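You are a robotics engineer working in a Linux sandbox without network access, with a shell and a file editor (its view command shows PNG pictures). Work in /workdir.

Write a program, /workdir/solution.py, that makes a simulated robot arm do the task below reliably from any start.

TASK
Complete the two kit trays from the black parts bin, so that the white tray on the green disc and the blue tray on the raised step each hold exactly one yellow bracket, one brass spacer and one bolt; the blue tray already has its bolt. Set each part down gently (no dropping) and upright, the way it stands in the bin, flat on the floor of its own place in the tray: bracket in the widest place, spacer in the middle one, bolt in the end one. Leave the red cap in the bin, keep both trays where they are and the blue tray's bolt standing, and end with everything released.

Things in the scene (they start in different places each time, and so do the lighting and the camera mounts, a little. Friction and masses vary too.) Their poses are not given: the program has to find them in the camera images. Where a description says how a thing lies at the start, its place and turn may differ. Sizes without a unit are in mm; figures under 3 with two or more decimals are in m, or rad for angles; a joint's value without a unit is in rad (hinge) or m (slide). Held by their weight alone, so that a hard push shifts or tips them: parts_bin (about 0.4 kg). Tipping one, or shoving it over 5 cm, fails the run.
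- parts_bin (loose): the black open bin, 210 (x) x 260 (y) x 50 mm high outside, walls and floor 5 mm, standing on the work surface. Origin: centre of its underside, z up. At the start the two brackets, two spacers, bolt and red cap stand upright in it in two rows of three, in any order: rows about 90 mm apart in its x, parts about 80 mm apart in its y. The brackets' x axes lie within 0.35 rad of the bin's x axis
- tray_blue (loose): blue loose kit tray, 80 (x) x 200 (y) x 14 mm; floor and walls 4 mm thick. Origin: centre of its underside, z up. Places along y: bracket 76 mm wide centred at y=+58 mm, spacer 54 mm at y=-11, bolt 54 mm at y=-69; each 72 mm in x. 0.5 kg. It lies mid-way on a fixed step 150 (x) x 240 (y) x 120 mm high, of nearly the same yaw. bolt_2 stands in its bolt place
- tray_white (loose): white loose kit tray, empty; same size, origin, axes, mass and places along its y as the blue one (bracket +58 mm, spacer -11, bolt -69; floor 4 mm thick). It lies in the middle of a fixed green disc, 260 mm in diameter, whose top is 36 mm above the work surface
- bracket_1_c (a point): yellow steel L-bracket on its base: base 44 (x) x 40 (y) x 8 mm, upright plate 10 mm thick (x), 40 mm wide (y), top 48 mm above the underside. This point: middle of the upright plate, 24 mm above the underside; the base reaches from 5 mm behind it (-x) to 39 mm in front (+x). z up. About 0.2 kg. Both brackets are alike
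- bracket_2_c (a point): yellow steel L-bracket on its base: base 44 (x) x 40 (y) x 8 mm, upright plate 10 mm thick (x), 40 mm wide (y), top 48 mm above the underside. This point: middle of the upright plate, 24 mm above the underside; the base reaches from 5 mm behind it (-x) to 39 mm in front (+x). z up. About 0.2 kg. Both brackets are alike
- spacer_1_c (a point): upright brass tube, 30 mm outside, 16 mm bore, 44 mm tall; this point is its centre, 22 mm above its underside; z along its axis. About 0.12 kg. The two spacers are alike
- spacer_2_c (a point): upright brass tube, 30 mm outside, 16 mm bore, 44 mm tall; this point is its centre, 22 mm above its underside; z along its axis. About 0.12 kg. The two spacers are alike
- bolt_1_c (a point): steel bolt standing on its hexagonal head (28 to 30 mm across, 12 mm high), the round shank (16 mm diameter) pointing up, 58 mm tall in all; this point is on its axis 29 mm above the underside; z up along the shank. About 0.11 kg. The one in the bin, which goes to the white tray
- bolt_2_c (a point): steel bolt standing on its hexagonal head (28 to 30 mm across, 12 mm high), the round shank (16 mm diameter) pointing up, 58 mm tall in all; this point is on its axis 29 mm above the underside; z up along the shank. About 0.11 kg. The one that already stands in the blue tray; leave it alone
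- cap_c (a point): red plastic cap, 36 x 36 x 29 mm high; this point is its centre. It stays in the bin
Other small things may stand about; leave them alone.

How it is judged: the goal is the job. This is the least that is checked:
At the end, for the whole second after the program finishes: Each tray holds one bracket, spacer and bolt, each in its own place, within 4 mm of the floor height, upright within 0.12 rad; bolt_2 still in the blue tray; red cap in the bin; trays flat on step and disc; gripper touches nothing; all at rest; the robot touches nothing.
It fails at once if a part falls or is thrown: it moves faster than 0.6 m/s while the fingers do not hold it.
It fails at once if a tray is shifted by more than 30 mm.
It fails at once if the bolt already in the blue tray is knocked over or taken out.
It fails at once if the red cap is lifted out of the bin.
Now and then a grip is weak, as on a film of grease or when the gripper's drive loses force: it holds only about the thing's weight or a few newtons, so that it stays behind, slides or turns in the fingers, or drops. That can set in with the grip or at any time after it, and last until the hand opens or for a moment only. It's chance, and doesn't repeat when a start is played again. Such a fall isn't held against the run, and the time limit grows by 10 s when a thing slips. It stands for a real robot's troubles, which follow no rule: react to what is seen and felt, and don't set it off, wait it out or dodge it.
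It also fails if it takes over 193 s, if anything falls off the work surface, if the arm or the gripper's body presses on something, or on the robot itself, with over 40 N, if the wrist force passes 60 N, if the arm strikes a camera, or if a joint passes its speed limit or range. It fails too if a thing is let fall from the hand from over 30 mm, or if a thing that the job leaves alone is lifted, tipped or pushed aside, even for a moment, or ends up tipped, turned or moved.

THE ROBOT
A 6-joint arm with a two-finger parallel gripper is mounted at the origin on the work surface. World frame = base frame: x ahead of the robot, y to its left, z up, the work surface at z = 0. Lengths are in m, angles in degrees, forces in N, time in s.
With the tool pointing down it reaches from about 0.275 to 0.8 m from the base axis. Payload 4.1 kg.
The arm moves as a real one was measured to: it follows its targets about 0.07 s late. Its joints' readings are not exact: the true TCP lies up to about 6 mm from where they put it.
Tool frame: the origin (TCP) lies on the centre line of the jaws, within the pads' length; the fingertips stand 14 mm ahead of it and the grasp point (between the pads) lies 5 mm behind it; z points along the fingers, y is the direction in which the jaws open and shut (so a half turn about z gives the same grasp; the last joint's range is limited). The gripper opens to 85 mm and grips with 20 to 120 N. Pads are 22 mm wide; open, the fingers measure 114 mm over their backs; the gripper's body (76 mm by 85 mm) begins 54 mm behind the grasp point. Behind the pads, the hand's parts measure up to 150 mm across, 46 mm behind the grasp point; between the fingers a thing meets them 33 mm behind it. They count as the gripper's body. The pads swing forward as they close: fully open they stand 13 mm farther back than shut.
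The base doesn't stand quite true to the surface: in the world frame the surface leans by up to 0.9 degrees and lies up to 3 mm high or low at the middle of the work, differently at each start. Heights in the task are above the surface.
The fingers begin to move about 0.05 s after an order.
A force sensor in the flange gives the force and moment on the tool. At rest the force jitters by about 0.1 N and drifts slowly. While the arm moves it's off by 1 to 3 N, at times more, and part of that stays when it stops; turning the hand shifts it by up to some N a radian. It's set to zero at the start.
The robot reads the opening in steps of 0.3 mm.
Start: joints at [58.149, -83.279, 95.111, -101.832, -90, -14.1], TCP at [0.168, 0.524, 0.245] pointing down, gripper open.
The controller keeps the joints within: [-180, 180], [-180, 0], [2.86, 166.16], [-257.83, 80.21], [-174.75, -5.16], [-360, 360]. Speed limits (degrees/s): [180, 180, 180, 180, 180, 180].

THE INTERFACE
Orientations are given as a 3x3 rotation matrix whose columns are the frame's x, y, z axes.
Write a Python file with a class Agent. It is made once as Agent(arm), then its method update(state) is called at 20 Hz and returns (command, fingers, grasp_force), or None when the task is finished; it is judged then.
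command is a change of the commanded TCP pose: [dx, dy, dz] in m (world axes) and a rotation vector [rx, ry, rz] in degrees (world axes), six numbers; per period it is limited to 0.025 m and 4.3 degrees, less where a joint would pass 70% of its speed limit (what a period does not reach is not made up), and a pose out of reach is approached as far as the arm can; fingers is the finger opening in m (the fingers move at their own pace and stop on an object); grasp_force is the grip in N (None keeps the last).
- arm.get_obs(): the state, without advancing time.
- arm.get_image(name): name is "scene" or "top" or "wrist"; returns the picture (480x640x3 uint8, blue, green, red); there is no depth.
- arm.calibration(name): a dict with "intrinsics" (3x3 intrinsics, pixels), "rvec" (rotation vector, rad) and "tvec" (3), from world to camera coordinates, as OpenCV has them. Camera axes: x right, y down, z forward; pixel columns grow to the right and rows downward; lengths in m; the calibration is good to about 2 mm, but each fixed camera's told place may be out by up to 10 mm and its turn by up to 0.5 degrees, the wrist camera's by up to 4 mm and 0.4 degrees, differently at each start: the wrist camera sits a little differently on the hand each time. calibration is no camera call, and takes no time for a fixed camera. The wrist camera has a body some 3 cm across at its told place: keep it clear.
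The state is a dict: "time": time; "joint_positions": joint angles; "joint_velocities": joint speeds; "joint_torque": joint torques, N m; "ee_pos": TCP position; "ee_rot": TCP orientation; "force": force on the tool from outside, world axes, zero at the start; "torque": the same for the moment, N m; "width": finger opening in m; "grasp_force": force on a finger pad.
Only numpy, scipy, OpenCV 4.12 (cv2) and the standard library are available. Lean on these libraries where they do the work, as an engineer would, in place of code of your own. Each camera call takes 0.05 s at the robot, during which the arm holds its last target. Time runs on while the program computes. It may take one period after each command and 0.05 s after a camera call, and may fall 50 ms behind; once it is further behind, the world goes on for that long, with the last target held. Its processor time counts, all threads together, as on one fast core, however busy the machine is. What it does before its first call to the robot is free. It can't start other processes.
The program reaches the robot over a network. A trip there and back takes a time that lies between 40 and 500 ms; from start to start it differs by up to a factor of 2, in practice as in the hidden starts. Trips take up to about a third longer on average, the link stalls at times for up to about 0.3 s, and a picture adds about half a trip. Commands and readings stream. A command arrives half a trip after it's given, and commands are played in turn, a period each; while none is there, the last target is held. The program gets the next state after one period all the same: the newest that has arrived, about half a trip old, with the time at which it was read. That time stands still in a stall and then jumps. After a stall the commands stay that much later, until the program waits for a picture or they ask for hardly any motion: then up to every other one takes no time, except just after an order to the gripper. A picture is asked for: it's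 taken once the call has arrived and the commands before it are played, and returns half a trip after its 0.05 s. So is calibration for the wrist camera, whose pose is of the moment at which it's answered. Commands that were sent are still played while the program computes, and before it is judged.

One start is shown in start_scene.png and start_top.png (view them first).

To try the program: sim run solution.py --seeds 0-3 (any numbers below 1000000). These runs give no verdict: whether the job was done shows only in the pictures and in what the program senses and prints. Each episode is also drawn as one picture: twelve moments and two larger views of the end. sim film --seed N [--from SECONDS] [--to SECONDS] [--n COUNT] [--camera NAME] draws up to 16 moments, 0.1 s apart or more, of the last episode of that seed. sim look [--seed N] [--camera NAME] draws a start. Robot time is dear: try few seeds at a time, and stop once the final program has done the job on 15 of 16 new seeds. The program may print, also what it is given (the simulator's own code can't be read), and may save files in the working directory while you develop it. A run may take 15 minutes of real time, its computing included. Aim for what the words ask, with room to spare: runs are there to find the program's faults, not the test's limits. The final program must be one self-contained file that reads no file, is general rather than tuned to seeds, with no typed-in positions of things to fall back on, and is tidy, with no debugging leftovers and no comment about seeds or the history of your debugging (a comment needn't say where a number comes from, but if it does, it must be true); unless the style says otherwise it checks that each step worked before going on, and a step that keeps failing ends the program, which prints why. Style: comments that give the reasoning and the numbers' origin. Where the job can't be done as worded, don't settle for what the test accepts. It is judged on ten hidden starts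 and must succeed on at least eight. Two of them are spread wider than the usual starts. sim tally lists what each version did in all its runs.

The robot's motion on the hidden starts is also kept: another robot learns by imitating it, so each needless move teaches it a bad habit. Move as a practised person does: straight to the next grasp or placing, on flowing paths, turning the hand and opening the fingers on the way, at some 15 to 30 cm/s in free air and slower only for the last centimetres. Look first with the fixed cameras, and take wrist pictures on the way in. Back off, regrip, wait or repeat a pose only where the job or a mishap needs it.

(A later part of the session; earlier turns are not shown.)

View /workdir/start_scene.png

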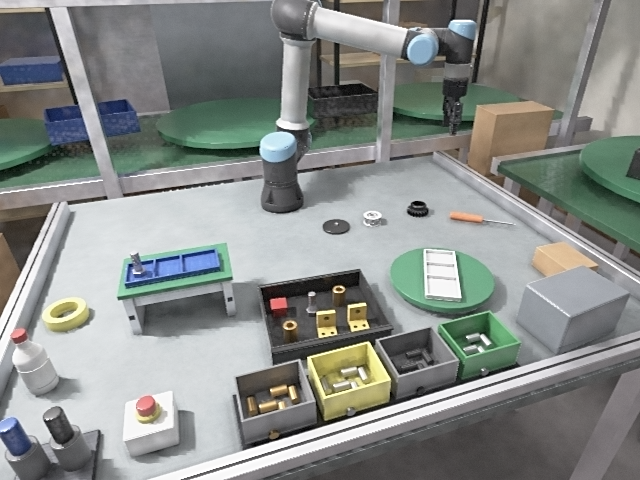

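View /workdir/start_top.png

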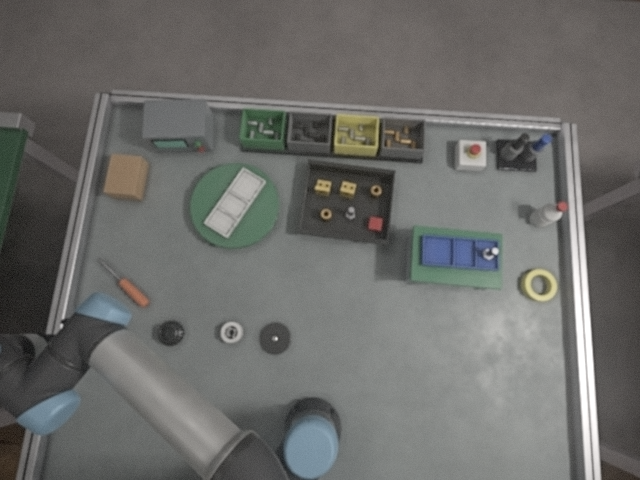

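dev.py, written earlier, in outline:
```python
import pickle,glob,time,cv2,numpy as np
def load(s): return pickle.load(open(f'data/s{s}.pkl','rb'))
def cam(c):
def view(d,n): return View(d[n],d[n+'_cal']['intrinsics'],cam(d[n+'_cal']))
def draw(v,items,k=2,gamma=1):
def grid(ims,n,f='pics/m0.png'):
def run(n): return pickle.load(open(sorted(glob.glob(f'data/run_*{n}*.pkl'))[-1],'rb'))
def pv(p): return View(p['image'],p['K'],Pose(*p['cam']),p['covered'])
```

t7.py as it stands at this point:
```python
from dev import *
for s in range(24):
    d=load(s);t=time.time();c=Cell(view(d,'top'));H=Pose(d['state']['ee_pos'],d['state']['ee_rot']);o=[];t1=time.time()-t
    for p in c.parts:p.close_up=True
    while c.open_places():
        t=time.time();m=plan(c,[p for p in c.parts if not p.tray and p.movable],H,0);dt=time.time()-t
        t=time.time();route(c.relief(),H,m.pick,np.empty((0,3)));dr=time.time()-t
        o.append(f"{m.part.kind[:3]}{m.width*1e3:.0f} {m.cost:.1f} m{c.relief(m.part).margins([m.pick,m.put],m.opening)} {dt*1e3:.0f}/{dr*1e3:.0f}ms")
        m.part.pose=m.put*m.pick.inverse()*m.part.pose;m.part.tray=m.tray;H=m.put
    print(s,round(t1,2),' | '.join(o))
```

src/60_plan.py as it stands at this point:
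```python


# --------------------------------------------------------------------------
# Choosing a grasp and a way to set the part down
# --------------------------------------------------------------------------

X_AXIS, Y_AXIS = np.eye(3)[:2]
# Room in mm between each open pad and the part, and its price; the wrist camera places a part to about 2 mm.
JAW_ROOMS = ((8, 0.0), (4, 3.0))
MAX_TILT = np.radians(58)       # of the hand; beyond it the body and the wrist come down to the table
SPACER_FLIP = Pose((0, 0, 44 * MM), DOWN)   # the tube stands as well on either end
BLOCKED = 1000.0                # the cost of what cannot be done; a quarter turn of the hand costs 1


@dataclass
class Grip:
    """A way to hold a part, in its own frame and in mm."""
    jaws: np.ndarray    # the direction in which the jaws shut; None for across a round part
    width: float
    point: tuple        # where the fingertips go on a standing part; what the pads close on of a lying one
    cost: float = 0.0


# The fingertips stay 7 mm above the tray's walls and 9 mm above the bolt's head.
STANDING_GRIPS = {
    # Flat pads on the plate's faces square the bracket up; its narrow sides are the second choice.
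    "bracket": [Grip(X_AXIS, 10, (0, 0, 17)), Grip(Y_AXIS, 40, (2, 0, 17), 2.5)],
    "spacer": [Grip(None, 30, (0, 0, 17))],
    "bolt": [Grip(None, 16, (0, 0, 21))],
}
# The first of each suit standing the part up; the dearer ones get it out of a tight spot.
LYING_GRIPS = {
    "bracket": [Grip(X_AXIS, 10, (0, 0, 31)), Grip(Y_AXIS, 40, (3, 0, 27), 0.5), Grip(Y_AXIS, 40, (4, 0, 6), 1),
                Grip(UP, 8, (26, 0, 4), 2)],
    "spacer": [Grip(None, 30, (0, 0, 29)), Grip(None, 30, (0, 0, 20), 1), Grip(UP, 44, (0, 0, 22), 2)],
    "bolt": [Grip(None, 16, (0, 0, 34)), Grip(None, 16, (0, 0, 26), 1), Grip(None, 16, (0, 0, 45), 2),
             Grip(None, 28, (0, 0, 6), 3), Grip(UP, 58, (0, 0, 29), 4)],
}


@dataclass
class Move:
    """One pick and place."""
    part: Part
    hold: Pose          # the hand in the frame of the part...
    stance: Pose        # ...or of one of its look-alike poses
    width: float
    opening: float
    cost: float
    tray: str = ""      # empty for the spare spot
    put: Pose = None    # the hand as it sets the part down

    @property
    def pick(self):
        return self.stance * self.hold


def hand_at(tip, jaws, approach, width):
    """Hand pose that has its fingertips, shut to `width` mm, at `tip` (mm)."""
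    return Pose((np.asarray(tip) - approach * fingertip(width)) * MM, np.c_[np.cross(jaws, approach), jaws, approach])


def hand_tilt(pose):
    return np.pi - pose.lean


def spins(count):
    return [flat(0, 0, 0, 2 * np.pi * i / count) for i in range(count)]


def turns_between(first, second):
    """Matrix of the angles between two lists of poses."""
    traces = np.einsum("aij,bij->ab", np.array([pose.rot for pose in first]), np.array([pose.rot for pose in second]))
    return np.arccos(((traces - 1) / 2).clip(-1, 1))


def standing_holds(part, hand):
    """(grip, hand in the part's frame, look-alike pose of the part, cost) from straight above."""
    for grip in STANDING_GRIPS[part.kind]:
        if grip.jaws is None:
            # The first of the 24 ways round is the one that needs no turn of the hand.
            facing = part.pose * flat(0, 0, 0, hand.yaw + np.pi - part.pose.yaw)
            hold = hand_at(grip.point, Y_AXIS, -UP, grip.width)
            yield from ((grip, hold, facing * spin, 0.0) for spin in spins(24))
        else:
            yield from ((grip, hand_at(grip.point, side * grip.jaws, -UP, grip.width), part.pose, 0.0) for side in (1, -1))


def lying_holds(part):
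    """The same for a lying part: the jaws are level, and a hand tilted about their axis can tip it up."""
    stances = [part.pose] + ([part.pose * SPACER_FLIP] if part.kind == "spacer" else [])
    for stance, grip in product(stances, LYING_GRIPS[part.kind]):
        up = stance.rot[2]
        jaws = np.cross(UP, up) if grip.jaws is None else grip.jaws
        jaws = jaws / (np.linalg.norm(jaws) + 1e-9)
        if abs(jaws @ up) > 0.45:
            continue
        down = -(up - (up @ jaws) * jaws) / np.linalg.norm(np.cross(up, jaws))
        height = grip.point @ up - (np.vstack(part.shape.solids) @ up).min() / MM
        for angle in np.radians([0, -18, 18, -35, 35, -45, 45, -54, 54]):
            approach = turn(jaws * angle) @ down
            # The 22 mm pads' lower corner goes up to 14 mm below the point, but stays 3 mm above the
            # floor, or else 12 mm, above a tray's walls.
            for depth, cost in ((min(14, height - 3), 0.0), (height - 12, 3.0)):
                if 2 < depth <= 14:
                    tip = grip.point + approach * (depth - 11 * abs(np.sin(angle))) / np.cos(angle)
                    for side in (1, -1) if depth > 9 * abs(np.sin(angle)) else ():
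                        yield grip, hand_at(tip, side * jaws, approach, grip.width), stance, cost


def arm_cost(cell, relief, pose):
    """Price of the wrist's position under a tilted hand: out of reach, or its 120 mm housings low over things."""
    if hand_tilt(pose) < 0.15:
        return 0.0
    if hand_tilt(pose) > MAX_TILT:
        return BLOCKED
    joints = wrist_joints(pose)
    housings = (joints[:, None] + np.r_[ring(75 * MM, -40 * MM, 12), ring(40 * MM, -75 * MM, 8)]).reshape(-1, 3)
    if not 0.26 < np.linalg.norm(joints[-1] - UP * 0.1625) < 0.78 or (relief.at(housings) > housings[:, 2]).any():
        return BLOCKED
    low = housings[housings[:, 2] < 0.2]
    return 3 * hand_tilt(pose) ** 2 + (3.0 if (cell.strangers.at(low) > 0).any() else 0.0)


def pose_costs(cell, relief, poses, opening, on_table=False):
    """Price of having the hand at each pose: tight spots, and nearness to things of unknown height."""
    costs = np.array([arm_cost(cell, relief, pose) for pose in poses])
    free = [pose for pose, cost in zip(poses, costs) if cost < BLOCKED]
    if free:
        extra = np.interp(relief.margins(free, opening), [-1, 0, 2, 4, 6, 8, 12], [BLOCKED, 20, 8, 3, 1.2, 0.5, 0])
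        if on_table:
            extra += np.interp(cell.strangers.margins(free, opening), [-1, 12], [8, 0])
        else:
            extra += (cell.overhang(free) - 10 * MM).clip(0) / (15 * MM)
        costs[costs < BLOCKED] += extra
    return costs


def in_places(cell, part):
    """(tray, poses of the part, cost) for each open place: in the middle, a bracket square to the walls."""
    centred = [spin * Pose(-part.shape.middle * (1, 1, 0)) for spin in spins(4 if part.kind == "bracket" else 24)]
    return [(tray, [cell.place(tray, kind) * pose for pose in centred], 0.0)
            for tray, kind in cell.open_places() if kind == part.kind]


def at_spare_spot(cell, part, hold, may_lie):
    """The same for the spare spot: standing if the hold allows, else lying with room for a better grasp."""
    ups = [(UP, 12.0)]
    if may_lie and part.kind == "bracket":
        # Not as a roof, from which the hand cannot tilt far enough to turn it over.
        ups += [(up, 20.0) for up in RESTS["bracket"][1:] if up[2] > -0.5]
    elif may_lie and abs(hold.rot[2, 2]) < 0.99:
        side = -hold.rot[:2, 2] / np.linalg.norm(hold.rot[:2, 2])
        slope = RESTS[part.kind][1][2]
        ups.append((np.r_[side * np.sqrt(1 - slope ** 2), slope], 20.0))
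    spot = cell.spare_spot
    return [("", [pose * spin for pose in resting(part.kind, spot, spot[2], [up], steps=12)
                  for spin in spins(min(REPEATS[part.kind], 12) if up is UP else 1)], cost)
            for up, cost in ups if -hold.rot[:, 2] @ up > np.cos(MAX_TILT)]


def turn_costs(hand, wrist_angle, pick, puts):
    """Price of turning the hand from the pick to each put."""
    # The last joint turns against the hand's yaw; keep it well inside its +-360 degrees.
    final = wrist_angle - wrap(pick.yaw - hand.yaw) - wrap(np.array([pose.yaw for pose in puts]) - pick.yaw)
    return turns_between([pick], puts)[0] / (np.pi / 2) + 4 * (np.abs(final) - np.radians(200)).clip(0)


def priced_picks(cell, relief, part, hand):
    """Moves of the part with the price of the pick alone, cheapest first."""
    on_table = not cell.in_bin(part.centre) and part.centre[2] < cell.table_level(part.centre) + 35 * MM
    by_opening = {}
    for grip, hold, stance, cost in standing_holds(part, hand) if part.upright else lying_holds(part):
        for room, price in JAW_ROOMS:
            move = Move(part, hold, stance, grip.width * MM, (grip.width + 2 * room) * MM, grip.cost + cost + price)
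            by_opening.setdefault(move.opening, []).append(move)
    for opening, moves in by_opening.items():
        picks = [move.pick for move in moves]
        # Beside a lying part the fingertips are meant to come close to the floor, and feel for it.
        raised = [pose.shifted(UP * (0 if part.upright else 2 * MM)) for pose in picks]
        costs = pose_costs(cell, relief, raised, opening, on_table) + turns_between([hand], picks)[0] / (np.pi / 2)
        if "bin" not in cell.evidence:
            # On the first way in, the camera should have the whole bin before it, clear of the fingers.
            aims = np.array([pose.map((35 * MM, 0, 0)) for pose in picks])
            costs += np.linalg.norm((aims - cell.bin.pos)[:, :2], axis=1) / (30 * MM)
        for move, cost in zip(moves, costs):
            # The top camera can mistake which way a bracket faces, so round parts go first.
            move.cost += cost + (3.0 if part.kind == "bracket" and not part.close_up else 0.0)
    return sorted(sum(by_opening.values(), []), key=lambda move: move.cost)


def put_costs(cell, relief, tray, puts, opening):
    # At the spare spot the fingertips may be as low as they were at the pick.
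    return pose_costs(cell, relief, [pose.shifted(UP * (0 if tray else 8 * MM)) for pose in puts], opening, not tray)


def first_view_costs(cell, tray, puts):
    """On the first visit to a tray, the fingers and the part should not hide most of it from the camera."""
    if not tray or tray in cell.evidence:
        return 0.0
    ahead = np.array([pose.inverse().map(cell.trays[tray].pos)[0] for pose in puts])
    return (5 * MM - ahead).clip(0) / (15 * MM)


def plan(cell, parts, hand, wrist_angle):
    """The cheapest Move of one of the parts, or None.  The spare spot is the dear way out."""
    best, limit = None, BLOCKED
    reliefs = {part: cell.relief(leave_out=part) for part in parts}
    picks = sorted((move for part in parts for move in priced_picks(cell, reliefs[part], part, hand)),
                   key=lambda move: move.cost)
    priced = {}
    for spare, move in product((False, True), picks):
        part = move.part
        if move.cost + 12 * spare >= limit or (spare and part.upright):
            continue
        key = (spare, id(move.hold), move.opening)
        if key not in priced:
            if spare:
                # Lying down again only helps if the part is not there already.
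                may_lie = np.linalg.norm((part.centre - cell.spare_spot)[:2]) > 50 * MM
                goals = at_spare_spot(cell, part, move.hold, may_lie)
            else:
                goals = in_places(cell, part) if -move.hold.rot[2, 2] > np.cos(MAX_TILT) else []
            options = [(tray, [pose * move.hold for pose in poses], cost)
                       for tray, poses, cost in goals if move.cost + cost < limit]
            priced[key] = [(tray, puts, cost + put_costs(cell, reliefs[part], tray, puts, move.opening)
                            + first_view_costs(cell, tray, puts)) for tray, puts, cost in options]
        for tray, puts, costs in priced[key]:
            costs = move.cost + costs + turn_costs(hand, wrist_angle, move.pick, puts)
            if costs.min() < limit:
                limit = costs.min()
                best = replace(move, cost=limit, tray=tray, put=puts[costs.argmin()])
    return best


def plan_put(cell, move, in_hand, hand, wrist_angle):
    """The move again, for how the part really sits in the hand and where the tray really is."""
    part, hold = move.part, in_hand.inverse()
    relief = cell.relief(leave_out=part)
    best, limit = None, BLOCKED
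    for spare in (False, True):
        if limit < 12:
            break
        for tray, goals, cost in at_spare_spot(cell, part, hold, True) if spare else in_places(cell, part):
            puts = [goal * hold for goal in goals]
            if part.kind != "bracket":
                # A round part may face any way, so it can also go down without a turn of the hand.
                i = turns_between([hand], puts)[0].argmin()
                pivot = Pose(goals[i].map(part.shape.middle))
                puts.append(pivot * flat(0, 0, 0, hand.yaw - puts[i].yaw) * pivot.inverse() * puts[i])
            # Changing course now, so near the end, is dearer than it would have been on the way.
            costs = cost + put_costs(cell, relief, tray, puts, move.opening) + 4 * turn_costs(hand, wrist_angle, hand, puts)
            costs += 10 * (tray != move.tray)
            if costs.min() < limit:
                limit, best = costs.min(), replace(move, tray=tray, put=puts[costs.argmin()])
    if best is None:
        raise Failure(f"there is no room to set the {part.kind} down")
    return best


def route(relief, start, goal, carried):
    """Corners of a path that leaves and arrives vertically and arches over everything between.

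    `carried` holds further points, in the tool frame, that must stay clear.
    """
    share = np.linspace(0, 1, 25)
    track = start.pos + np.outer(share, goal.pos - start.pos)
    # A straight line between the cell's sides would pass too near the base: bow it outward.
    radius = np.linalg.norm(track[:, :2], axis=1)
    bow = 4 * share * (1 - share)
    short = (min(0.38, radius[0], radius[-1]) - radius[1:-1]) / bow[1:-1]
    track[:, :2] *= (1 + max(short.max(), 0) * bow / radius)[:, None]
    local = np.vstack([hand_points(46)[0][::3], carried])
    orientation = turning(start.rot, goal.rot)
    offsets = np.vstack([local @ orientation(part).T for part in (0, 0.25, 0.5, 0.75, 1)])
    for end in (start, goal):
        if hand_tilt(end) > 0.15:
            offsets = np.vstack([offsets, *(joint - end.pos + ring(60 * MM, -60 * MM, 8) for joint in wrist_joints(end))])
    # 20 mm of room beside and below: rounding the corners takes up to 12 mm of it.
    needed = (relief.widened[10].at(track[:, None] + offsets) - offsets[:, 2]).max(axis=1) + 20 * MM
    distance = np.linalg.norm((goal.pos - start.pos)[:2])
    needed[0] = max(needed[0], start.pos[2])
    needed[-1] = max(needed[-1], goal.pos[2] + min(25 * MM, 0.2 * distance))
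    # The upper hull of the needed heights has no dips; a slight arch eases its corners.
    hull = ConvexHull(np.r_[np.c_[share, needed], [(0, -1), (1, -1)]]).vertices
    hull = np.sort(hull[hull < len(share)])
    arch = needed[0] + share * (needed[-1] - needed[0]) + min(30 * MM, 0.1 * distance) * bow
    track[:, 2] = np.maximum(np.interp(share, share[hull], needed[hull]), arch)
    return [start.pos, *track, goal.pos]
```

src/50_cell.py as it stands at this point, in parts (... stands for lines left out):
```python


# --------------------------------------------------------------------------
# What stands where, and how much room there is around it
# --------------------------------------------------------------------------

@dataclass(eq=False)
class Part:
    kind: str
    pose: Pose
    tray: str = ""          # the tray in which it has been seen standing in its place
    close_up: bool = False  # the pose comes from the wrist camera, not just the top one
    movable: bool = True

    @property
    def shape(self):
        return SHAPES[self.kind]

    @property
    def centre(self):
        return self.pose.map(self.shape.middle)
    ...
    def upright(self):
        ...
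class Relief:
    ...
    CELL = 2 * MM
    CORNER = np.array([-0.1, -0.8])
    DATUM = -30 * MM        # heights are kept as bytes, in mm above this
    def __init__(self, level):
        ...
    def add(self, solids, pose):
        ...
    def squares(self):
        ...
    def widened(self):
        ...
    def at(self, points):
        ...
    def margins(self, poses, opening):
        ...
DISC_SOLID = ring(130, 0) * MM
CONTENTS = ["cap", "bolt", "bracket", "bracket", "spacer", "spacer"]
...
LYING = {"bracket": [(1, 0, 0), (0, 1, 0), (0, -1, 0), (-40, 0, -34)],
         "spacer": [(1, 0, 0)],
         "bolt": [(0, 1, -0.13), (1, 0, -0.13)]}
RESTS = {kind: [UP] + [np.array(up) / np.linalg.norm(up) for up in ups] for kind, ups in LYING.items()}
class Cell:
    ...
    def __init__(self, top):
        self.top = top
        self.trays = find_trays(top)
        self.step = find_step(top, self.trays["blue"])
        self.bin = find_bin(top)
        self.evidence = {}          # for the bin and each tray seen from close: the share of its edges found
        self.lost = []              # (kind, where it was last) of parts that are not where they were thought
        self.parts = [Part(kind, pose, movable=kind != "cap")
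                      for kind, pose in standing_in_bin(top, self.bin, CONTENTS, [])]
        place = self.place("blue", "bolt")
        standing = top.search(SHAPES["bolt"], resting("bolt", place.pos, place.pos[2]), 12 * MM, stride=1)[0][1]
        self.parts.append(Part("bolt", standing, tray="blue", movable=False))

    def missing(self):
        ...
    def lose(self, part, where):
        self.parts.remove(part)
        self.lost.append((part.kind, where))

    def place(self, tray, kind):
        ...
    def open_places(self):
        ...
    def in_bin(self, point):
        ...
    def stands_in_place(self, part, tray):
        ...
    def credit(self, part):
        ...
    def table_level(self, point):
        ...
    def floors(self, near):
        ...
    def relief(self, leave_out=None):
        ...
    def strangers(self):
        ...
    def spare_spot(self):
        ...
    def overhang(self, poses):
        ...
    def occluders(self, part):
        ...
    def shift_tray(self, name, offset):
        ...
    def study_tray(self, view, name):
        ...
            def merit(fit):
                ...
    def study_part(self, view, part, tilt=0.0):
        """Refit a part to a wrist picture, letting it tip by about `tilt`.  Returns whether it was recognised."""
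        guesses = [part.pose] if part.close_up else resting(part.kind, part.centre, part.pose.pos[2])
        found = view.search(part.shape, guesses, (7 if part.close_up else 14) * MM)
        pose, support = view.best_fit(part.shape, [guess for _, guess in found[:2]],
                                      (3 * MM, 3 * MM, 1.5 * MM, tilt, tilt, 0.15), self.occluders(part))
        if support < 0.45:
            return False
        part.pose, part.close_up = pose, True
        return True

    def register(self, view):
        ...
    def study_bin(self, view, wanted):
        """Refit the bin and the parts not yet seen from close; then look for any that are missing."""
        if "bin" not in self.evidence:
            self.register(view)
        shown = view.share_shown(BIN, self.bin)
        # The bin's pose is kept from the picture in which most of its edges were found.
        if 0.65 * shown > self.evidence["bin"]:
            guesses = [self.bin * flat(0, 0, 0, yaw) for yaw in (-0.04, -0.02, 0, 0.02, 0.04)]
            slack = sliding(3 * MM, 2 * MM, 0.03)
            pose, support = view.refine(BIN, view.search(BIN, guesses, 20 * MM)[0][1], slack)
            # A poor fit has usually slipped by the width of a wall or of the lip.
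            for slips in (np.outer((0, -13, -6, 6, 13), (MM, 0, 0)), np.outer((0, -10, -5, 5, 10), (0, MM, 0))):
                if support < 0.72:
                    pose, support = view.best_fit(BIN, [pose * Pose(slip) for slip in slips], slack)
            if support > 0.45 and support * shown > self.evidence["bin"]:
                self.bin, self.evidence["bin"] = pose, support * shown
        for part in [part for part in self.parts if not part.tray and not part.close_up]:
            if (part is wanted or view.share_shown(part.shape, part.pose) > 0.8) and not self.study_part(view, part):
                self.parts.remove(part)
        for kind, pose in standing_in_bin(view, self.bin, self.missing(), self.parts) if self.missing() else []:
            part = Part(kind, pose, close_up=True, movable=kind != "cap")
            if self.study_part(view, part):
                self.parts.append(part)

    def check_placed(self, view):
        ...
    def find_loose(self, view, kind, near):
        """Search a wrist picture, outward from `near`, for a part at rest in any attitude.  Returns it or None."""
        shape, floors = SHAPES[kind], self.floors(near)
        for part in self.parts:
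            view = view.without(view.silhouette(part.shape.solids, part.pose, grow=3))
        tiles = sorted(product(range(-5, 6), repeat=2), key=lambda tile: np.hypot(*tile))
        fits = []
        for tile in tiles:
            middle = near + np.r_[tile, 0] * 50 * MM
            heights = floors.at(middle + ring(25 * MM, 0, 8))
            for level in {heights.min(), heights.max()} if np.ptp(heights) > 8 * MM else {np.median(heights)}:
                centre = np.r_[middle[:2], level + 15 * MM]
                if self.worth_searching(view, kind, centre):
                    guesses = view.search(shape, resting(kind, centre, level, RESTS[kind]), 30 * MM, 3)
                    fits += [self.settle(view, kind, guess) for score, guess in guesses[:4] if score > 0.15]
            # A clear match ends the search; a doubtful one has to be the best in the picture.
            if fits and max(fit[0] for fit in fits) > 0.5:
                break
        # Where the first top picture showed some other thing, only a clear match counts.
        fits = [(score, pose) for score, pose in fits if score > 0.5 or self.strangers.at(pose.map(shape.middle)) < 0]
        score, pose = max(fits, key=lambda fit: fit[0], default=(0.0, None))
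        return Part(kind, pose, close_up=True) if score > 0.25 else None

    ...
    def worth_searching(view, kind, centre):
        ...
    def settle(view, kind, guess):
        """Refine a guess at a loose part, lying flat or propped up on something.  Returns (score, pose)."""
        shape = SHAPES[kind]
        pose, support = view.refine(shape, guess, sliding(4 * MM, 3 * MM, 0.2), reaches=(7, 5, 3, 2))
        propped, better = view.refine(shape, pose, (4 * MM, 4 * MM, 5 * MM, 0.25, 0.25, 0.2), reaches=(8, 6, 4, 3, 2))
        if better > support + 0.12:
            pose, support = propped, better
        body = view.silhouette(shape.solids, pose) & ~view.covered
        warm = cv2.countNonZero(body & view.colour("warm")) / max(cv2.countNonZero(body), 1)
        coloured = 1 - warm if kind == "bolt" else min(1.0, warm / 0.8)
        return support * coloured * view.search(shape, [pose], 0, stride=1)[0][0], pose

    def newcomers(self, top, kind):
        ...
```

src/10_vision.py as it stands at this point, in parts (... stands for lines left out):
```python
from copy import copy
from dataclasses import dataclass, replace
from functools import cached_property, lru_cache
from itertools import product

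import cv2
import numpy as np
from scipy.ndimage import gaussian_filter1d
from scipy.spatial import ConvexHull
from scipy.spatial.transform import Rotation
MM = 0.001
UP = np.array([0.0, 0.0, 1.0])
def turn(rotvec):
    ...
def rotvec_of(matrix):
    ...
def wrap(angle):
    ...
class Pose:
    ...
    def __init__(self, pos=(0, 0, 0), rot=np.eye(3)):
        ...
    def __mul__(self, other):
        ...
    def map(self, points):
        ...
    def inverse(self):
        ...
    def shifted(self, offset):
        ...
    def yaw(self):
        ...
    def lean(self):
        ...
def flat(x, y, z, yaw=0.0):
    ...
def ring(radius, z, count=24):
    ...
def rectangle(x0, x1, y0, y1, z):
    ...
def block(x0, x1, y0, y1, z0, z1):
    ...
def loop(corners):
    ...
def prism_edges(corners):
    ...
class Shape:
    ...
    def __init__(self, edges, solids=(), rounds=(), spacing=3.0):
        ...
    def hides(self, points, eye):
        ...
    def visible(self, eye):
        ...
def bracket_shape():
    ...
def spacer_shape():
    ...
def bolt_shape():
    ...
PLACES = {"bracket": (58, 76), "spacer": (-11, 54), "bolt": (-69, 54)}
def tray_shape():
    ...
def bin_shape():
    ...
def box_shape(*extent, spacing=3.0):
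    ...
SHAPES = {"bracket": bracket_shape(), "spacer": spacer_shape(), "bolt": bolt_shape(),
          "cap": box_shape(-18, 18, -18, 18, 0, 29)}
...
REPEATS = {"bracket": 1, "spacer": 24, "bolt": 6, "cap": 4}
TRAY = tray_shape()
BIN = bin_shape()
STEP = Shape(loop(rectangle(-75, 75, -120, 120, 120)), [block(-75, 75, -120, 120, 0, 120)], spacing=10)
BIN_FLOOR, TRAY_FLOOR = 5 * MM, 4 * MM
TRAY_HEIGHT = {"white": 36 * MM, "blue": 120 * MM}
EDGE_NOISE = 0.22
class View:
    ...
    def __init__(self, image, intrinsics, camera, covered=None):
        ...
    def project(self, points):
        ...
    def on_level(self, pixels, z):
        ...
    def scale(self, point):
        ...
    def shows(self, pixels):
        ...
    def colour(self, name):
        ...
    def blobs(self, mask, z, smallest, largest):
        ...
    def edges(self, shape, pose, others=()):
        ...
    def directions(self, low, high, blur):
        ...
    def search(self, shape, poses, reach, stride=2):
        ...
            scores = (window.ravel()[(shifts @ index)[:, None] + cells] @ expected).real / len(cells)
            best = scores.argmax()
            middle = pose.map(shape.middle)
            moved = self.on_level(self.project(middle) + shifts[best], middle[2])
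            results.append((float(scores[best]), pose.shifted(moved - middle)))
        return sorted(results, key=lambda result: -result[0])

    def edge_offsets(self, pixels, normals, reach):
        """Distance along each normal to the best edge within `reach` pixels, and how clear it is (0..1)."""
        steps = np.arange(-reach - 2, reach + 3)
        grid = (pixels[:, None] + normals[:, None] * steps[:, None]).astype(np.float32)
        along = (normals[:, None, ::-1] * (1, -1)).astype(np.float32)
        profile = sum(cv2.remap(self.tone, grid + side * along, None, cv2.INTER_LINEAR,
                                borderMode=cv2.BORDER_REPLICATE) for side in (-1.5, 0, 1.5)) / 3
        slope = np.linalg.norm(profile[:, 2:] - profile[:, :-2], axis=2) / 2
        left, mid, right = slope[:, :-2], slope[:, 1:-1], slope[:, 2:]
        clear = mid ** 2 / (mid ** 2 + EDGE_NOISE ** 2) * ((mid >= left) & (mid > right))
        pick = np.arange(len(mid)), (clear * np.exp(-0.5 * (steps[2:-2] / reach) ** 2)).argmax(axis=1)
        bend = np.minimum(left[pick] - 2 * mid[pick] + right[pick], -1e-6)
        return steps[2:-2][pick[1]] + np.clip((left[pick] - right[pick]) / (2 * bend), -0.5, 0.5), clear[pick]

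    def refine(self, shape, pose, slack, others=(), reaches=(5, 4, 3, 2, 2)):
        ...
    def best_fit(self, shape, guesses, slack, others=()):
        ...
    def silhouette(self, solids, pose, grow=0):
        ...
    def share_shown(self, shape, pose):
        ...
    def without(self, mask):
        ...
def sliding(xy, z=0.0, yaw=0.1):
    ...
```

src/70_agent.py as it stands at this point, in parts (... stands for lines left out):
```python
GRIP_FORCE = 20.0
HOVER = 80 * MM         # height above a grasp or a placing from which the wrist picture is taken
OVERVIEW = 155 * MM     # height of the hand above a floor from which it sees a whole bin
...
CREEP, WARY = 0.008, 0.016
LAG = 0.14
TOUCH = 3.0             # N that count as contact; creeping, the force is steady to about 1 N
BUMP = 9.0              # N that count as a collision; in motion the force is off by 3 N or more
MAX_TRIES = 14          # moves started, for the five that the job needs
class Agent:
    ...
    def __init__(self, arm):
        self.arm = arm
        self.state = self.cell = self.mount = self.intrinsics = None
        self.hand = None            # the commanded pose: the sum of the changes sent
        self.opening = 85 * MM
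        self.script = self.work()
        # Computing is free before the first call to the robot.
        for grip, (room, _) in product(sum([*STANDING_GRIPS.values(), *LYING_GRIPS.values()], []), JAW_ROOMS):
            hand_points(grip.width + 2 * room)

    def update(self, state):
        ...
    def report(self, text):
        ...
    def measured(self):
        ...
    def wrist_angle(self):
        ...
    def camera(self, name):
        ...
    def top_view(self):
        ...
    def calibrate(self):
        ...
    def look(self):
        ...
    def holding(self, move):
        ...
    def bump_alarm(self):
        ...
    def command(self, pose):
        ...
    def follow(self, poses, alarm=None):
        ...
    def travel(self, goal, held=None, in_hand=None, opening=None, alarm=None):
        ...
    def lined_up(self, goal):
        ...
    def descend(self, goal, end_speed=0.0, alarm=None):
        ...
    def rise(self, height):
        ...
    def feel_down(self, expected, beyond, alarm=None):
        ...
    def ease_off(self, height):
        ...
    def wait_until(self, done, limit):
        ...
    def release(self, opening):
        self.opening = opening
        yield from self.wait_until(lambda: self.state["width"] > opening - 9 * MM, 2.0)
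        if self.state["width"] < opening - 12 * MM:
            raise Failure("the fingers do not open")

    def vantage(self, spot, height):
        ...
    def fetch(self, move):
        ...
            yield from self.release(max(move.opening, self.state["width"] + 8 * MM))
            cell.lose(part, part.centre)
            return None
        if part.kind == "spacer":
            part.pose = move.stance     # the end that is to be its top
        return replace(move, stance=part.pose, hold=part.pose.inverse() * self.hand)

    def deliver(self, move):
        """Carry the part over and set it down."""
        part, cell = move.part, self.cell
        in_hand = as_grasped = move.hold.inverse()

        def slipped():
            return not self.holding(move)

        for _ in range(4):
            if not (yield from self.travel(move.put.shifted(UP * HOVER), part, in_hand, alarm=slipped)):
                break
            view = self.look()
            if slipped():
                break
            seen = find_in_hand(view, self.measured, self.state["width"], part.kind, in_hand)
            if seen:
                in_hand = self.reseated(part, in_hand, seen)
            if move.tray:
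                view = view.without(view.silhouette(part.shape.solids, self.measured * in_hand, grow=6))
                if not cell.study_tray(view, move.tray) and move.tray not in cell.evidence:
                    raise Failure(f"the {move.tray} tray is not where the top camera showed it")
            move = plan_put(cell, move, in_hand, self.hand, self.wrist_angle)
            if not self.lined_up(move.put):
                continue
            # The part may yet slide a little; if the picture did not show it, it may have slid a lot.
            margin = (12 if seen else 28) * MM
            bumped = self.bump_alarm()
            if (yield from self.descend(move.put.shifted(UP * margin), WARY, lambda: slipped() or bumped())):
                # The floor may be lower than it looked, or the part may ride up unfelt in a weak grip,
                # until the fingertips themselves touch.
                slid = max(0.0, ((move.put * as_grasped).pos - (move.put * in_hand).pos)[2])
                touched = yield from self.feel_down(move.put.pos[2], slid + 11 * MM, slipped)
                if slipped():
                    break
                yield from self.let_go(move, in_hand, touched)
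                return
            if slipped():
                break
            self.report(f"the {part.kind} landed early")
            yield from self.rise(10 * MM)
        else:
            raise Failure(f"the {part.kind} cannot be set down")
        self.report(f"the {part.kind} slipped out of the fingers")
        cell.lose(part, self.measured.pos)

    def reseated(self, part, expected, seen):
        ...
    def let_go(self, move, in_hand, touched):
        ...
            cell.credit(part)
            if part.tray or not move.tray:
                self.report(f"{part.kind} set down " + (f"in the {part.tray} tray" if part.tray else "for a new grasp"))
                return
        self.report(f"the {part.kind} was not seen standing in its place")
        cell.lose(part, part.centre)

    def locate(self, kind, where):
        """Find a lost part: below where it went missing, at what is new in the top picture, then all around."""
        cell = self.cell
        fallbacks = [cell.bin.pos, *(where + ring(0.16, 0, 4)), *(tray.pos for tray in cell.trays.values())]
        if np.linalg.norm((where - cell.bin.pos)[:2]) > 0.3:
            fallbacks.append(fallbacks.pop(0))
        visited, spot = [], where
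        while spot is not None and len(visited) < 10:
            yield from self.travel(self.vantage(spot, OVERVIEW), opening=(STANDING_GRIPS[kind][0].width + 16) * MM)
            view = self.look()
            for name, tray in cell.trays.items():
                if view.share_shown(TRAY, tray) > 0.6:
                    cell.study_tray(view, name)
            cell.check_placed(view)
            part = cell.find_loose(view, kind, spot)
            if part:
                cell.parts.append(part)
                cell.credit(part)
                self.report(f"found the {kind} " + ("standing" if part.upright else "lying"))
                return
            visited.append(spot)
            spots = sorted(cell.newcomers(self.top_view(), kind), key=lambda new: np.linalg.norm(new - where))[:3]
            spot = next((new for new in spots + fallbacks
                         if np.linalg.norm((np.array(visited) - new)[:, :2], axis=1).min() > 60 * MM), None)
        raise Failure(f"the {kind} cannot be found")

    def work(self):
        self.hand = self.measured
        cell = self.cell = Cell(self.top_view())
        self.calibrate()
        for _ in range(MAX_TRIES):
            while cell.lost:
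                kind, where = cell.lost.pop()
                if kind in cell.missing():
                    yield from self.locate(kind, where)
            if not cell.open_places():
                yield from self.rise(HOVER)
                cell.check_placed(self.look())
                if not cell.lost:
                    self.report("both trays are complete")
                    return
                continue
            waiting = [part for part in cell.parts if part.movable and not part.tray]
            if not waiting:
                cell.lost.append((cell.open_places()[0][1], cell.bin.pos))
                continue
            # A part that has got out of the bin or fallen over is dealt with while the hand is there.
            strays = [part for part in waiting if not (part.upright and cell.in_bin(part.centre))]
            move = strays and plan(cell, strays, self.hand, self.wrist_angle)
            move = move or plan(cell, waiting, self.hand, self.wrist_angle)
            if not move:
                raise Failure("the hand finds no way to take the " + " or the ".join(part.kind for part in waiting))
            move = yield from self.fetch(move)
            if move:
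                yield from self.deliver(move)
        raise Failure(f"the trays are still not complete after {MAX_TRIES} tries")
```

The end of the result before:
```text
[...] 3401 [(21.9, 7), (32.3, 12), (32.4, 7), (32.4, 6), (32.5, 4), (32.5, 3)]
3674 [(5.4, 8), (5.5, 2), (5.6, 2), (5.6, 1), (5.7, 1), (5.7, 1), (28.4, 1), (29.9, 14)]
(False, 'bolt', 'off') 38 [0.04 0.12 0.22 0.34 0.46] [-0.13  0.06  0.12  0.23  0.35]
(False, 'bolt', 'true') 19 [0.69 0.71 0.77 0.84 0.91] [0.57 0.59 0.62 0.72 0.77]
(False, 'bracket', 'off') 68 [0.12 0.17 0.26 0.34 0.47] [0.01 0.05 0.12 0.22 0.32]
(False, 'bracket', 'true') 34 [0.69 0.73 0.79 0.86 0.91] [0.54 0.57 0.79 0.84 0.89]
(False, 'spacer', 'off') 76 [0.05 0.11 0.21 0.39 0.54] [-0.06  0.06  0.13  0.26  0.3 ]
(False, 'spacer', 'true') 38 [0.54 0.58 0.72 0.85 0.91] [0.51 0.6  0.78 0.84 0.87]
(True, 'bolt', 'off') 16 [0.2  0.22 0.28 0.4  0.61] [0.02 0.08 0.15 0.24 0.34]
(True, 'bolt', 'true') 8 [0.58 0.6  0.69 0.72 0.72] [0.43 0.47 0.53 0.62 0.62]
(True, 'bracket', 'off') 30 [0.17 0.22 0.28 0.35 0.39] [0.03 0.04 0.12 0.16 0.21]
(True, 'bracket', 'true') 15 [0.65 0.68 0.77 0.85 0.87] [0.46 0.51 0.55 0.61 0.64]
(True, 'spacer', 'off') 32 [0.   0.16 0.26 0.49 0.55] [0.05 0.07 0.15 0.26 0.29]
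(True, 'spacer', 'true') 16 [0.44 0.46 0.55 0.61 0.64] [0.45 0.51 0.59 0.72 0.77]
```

```bash
cd /workdir; python3 - <<'E'
s=open('src/60_plan.py').read()
s=s.replace("JAW_ROOMS = ((8, 0.0), (4, 3.0))","JAW_ROOMS = ((8, 0.0), (4.5, 2.5), (2.5, 7.0))")
s=s.replace("@dataclass\nclass Grip","@dataclass(eq=False)\nclass Grip")
a=s.index("# The fingertips stay 7");b=s.index("# The first of each suit")
s=s[:a]+'''# In the best grips the fingertips stay 7 mm above the tray's walls and 9 mm above the bolt's head.  Close to a
# wall of the bin only their thin ends fit in, or only one end of the plate can be reached.
STANDING_GRIPS = {
    # Flat pads on the plate's faces square the bracket up; its narrow sides are the second choice.
    "bracket": [Grip(X_AXIS, 10, (0, 0, 17)), Grip(Y_AXIS, 40, (2, 0, 17), 2.5),
                Grip(X_AXIS, 10, (0, -11, 17), 3), Grip(X_AXIS, 10, (0, 11, 17), 3), Grip(Y_AXIS, 40, (8, 0, 17), 4),
                Grip(X_AXIS, 10, (0, 0, 37), 6), Grip(Y_AXIS, 40, (3, 0, 36), 9)],
    "spacer": [Grip(None, 30, (0, 0, 17)), Grip(None, 30, (0, 0, 35), 8)],
    "bolt": [Grip(None, 16, (0, 0, 21)), Grip(None, 16, (0, 0, 44), 6)],
}
'''+s[b:]
s=s.replace('''    part: Part
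    hold: Pose ''','''    part: Part
    grip: Grip
    hold: Pose ''').replace('''    width: float
    opening: float
    cost: float
''','''    opening: float
    cost: float
''').replace('''        return self.stance * self.hold
''','''        return self.stance * self.hold

    @property
    def width(self):
        return self.grip.width * MM
''')
a=s.index("def priced_picks");b=s.index("def put_costs")
s=s[:a]+'''def picks_of(part, hand):
    """Every way to take the part, with the price of the grip alone."""
    for grip, hold, stance, cost in standing_holds(part, hand) if part.upright else lying_holds(part):
        # The top camera can mistake which way a bracket faces, so round parts go first.
        doubt = 3.0 if part.kind == "bracket" and not part.close_up else 0.0
        for room, price in JAW_ROOMS:
            yield Move(part, grip, hold, stance, (grip.width + 2 * room) * MM,
                       grip.cost + cost + price + doubt + 10 * part.failed.count(grip))


def priced(cell, reliefs, moves, hand):
    """Add the price of the pick itself to each of the moves, and sort them."""
    batches = {}
    for move in moves:
        batches.setdefault((move.part, move.opening), []).append(move)
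    for (part, opening), batch in batches.items():
        on_table = not cell.in_bin(part.centre) and part.centre[2] < cell.table_level(part.centre) + 35 * MM
        picks = [move.pick for move in batch]
        # Beside a lying part the fingertips are meant to come close to the floor, and feel for it.
        raised = [pose.shifted(UP * (0 if part.upright else 2 * MM)) for pose in picks]
        costs = pose_costs(cell, reliefs[part], raised, opening, on_table) + turns_between([hand], picks)[0] / (np.pi / 2)
        if "bin" not in cell.evidence:
            # On the first way in, the camera should have the whole bin before it, clear of the fingers.
            aims = np.array([pose.map((35 * MM, 0, 0)) for pose in picks])
            costs += np.linalg.norm((aims - cell.bin.pos)[:, :2], axis=1) / (30 * MM)
        for move, cost in zip(batch, costs):
            move.cost += cost
    return sorted(moves, key=lambda move: move.cost)


'''+s[b:]
a=s.index("def plan(cell");b=s.index("def plan_put")
s=s[:a]+'''def plan(cell, parts, hand, wrist_angle):
    """The cheapest Move of one of the parts, or None.  The spare spot is the dear way out."""
    reliefs = {part: cell.relief(leave_out=part) for part in parts}
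    moves = [move for part in parts for move in picks_of(part, hand)]
    plain, others = ([move for move in moves if (move.cost == 0) == free] for free in (True, False))
    known = {}

    def destinations(move, spare):
        """(tray, hand poses, their costs); the same for all moves with this hold."""
        key = (spare, id(move.hold), move.opening)
        if key not in known:
            if spare:
                # Lying down again only helps if the part is not there already.
                may_lie = np.linalg.norm((move.part.centre - cell.spare_spot)[:2]) > 50 * MM
                goals = at_spare_spot(cell, move.part, move.hold, may_lie)
            else:
                goals = in_places(cell, move.part) if -move.hold.rot[2, 2] > np.cos(MAX_TILT) else []
            options = [(tray, [pose * move.hold for pose in poses], cost) for tray, poses, cost in goals]
            known[key] = [(tray, puts, cost + put_costs(cell, reliefs[move.part], tray, puts, move.opening)
                           + first_view_costs(cell, tray, puts)) for tray, puts, cost in options]
        return known[key]

    best, limit = None, BLOCKED
    # The plain grips come first: what they achieve usually rules the others out unexamined.
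    for batch in (plain, others):
        batch = priced(cell, reliefs, [move for move in batch if move.cost < limit], hand)
        for spare, move in product((False, True), batch):
            if move.cost + SPARE_COST * spare < limit and not (spare and move.part.upright):
                for tray, puts, costs in destinations(move, spare):
                    costs = move.cost + costs + turn_costs(hand, wrist_angle, move.pick, puts)
                    if costs.min() < limit:
                        limit = costs.min()
                        best = replace(move, cost=limit, tray=tray, put=puts[costs.argmin()])
    return best


'''+s[b:]
s=s.replace("ups = [(UP, 12.0)]","ups = [(UP, SPARE_COST)]").replace("(up, 20.0)","(up, SPARE_COST + 8)").replace("slope], 20.0)","slope], SPARE_COST + 8)").replace("if limit < 12:","if limit < SPARE_COST:")
s=s.replace("SPACER_FLIP =","SPARE_COST = 12.0               # of a detour by the spare spot\nSPACER_FLIP =")
open('src/60_plan.py','w').write(s)

s=open('src/10_vision.py').read()
s=s.replace("import dataclass, replace","import dataclass, field, replace")
s=s.replace('''    def edge_offsets(''','''    def match(self, shape, pose):
        """How well the picture's edges run with the shape's at this very pose (0..1), allowing for some being hidden."""
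        return self.search(shape, [pose], 0, stride=1)[0][0] / max(self.share_shown(shape, pose), 0.7)

    def edge_offsets(''')
open('src/10_vision.py','w').write(s)

s=open('src/50_cell.py').read()
s=s.replace("    movable: bool = True\n","    movable: bool = True\n    failed: list = field(default_factory=list)      # the grips that did not get hold of it\n")
s=s.replace("# (kind, where it was last) of parts","# (part, where to look first) for parts").replace("self.lost.append((part.kind, where))","self.lost.append((part, where))")
s=s.replace('''        if support < 0.45:
            return False
        part.pose''','''        # In sample pictures a part scored over 0.45, and a spot beside it under 0.35.
        if support < 0.35 or view.match(part.shape, pose) < 0.4:
            return False
        part.pose''')
s=s.replace('''                self.bin, self.evidence["bin"] = pose, support * shown
''','''                self.bin, self.evidence["bin"] = pose, support * shown
        else:
            # The arm's own error changes by a millimetre or two as it turns; walls and part must share it.
            pose, support = view.refine(BIN, self.bin, sliding(1 * MM, 0, 0.003), reaches=(3, 2))
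            self.bin = pose if support > 0.5 else self.bin
''')
s=s.replace("support * coloured * view.search(shape, [pose], 0, stride=1)[0][0], pose","support * coloured * view.match(shape, pose), pose")
s=s.replace("max(fit[0] for fit in fits) > 0.5:","max(fit[0] for fit in fits) > 0.42:").replace("if score > 0.5 or self.strangers","if score > 0.42 or self.strangers")
open('src/50_cell.py','w').write(s)

s=open('src/70_agent.py').read()
s=s.replace("hand_points(grip.width + 2 * room)","hand_points(round(grip.width + 2 * room))")
a=s.index("    def fetch");b=s.index("    def deliver")
s=s[:a]+'''    def approach(self, move):
        """Go to the move's part and look at it.  Returns the move planned afresh, or None."""
        part, cell = move.part, self.cell
        if part.upright:
            # The first picture of the bin is taken from higher up, to show all of the parts.
            hover = move.pick.shifted(UP * (HOVER if "bin" in cell.evidence else OVERVIEW - 30 * MM))
        else:
            hover = self.vantage(part.centre, HOVER + 25 * MM)
        yield from self.travel(hover, opening=move.opening)
        view = self.look()
        known = part.close_up
        if cell.in_bin(part.centre):
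            cell.study_bin(view, part)
        if known and not cell.study_part(view, part, tilt=0.0 if part.upright else 0.05):
            cell.lose(part, part.centre)
        if part not in cell.parts:
            self.report(f"no {part.kind} where one was expected")
            return None
        return plan(cell, [part], self.hand, self.wrist_angle)

    def reach_in(self, move):
        """Lower the open fingers around the part.  Returns whether they got there."""
        part, pick = move.part, move.pick
        if not self.lined_up(pick):
            yield from self.travel(pick.shifted(UP * 60 * MM), opening=move.opening)
        self.opening = move.opening
        # Where a fingertip might meet the bin's rim, a neighbour or the floor, the last stretch is felt.
        felt = 0.0 if part.upright else 8 * MM
        relief = self.cell.relief(leave_out=part)
        if relief.margins([pick], move.opening)[0] < 4 or move.opening - move.width < 8 * MM:
            tips = pick.map(np.vstack(hand_solids(move.opening)[0:6:3]))
            felt = max(felt, max(relief.widened[3].at(tips).max(), part.centre[2] + 24 * MM) - tips[:, 2].min() + 3 * MM)
        if not (yield from self.descend(pick.shifted(UP * felt), WARY if felt else 0.0, self.bump_alarm())):
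            return False
        # A lying part is low, so the fingertips go on to find the floor; they advance 2 mm as they close.
        if felt and (yield from self.feel_down(pick.pos[2], 0.0 if part.upright else 5 * MM)):
            yield from self.ease_off((0.5 if part.upright else 3) * MM)
            if part.upright:
                top = part.pose.map(np.vstack(part.shape.solids))[:, 2].max()
                return self.hand.pos[2] - fingertip(move.grip.width) * MM < top - 7 * MM
            return self.hand.pos[2] < pick.pos[2] + 6 * MM
        return True

    def grasp(self, move):
        """Take hold of the part.  Returns the move with the hold as it came about, or None."""
        part = move.part
        if (yield from self.reach_in(move)):
            self.opening = 0.0
            yield from self.wait_until(lambda: self.state["grasp_force"] > 0.6 * GRIP_FORCE or not self.holding(move), 1.5)
            if abs(self.state["width"] - move.width) < 4 * MM:
                if part.kind == "spacer":
                    part.pose = move.stance     # the end that is to be its top
                return replace(move, stance=part.pose, hold=part.pose.inverse() * self.hand)
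            self.report(f"the fingers closed to {self.state['width'] / MM:.0f} mm, not on the {part.kind}")
            yield from self.release(max(move.opening, self.state["width"] + 8 * MM))
        else:
            self.report(f"the hand met something on the way to the {part.kind}")
            yield from self.rise(20 * MM)
        part.failed.append(move.grip)
        self.cell.lose(part, part.centre)
        return None

'''+s[b:]
s=s.replace('''        yield from self.wait_until(lambda: self.state["width"] > opening - 9 * MM, 2.0)
        if self.state["width"] < opening - 12 * MM:
''','''        halfway = (self.state["width"] + opening) / 2
        yield from self.wait_until(lambda: self.state["width"] > halfway, 2.0)
        if self.state["width"] <= halfway:
''')
a=s.index("    def locate");b=s.index("        fallbacks = [")
s=s[:a]+'''    def locate(self, lost, where):
        """Find a lost part: below where it went missing, at what is new in the top picture, then all around."""
        cell, kind = self.cell, lost.kind
'''+s[b:]
s=s.replace('''            yield from self.travel(self.vantage(spot, OVERVIEW), opening=''','''            # Mostly it is right below, and the hand need not rise for a wider view.
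            height = OVERVIEW if visited else np.clip(self.hand.pos[2] - cell.floors(spot).at(spot), HOVER + 30 * MM, OVERVIEW)
            yield from self.travel(self.vantage(spot, height), opening=''')
s=s.replace('''            part = cell.find_loose(view, kind, spot)
''','''            stayed = lost.close_up and view.share_shown(lost.shape, lost.pose) > 0.8 and cell.study_part(view, lost, 0.05)
            part = lost if stayed else cell.find_loose(view, kind, spot)
''')
s=s.replace('''                         if np.linalg.norm((np.array(visited) - new)[:, :2], axis=1).min() > 60 * MM), None)''','''                         if np.linalg.norm((np.array(visited) - new)[:, :2], axis=1).min() > 50 * MM), None)''')
s=s.replace('''                kind, where = cell.lost.pop()
                if kind in cell.missing():
                    yield from self.locate(kind, where)
''','''                part, where = cell.lost.pop()
                if part.kind in cell.missing():
                    yield from self.locate(part, where)
''')
s=s.replace("cell.lost.append((cell.open_places()[0][1], cell.bin.pos))","cell.lost.append((Part(cell.open_places()[0][1], cell.bin), cell.bin.pos))")
s=s.replace('''            move = yield from self.fetch(move)
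            if move:
                yield from self.deliver(move)
''','''            # After a mishap the hand may be over a part that it has just seen.
            if not (move.part.close_up and self.lined_up(move.pick) and self.hand.pos[2] > move.pick.pos[2] + 50 * MM):
                move = yield from self.approach(move)
            move = move and (yield from self.grasp(move))
            if move:
                yield from self.deliver(move)
''')
s=s.replace("        self.parts.remove(part)\n","        self.parts.remove(part)\n")
open('src/70_agent.py','w').write(s)
s=open('src/50_cell.py').read()
s=s.replace('''        self.parts.remove(part)
        self.lost.append''','''        self.parts.remove(part)
        part.tray = ""
        self.lost.append''')
open('src/50_cell.py','w').write(s)
E
cat > t17.py <<'E'
from dev import *
from collections import Counter
rng=np.random.default_rng(1);C=Counter();c=Cell(view(load(1),'top'));c.evidence=dict(bin=1,white=1,blue=1);keep=c.parts[-1:];T=[]
for it in range(300):
    kind=['bracket','bracket','spacer','bolt'][it%4];cen=np.array([rng.choice([-1,1])*(45+rng.uniform(5,28)),rng.choice([-1,1])*(80+rng.uniform(-5,20)),0])*MM
    P=c.bin*flat(*cen[:2],.005,rng.uniform(-np.pi,np.pi))*Pose(-SHAPES[kind].middle*(1,1,0));q=np.abs((c.bin.inverse()*P).map(np.vstack(SHAPES[kind].solids)))
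    if q[:,0].max()>.097 or q[:,1].max()>.122:continue
    p=Part(kind,P,close_up=True);c.parts=keep+[p];t=time.time();m=plan(c,[p],Pose(P.pos+UP*.1,DOWN),0);T.append(time.time()-t)
    C[(kind,'NONE') if not m else (kind,STANDING_GRIPS[kind].index(m.grip),round((m.opening-m.width)*500,1),int(min(4,c.relief(p).margins([m.pick],m.opening)[0])))]+=1
for k in sorted(C,key=str):print(k,C[k])
print(np.percentile(T,[50,90,100]))
E
python3 t17.py; python3 t7.py | head -3;  python3 t13.py 0 60 | grep NONE | grep -v 'bracket 4'
```

```text
('bolt', 0, 4.5, 4) 4
('bolt', 0, 8.0, 4) 61
('bolt', 1, 4.5, 4) 3
('bolt', 1, 8.0, 4) 7
('bracket', 'NONE') 9
('bracket', 0, 4.5, 4) 1
('bracket', 0, 8.0, 4) 46
('bracket', 1, 2.5, 2) 1
('bracket', 1, 4.5, 4) 2
('bracket', 1, 8.0, 4) 2
('bracket', 2, 2.5, 4) 1
('bracket', 2, 4.5, 2) 1
('bracket', 2, 4.5, 4) 3
('bracket', 2, 8.0, 4) 3
('bracket', 3, 4.5, 4) 6
('bracket', 3, 8.0, 4) 3
('bracket', 4, 2.5, 2) 1
('bracket', 4, 4.5, 0) 1
('bracket', 4, 4.5, 2) 2
('bracket', 4, 4.5, 4) 2
('bracket', 4, 8.0, 2) 1
('bracket', 5, 2.5, 0) 2
('bracket', 5, 2.5, 2) 2
('bracket', 5, 2.5, 4) 1
('bracket', 5, 4.5, 0) 1
('bracket', 5, 4.5, 2) 2
('bracket', 5, 4.5, 4) 4
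('bracket', 6, 2.5, 2) 1
('bracket', 6, 4.5, 4) 1
('bracket', 6, 8.0, 4) 1
('spacer', 'NONE') 5
('spacer', 0, 2.5, 4) 7
('spacer', 0, 4.5, 2) 1
('spacer', 0, 4.5, 4) 15
('spacer', 0, 8.0, 2) 1
('spacer', 0, 8.0, 4) 32
('spacer', 1, 2.5, 2) 5
('spacer', 1, 4.5, 0) 2
('spacer', 1, 4.5, 2) 3
('spacer', 1, 4.5, 4) 4
[0.0069 0.0143 0.0392]
0 0.13 spa30 2.0 m[12 12] 50/5ms | bra10 1.8 m[12 12] 20/4ms | bol16 2.0 m[12 12] 15/4ms | spa30 2.8 m[12 12] 32/3ms | bra10 3.7 m[12 12] 4/3ms
1 0.12 bol16 1.4 m[12 12] 17/3ms | bra10 1.5 m[12 12] 16/4ms | spa30 2.5 m[ 8 12] 19/4ms | bra10 4.1 m[12 12] 11/4ms | spa30 4.5 m[ 6 12] 8/4ms
2 0.2 spa30 2.2 m[10 12] 22/5ms | bra10 2.8 m[12 12] 35/4ms | bol16 2.5 m[12 12] 17/4ms | spa30 3.3 m[12 12] 13/4ms | bra10 5.1 m[12 12] 13/4ms
17 spacer 1 table [ 0.16 -0.45] NONE
2 bolt 2 bin [ 0.19 -0.44] spare w16/32 c21.5 t0>0 0.12s | NONE
16 bolt 1 white [ 0.16 -0.45] spare w28/44 c26.4 t0>0 0.10s | NONE
19 bracket 1 table [ 0.19 -0.44] spare w8/24 c28.2 t0>0 0.12s | NONE
```

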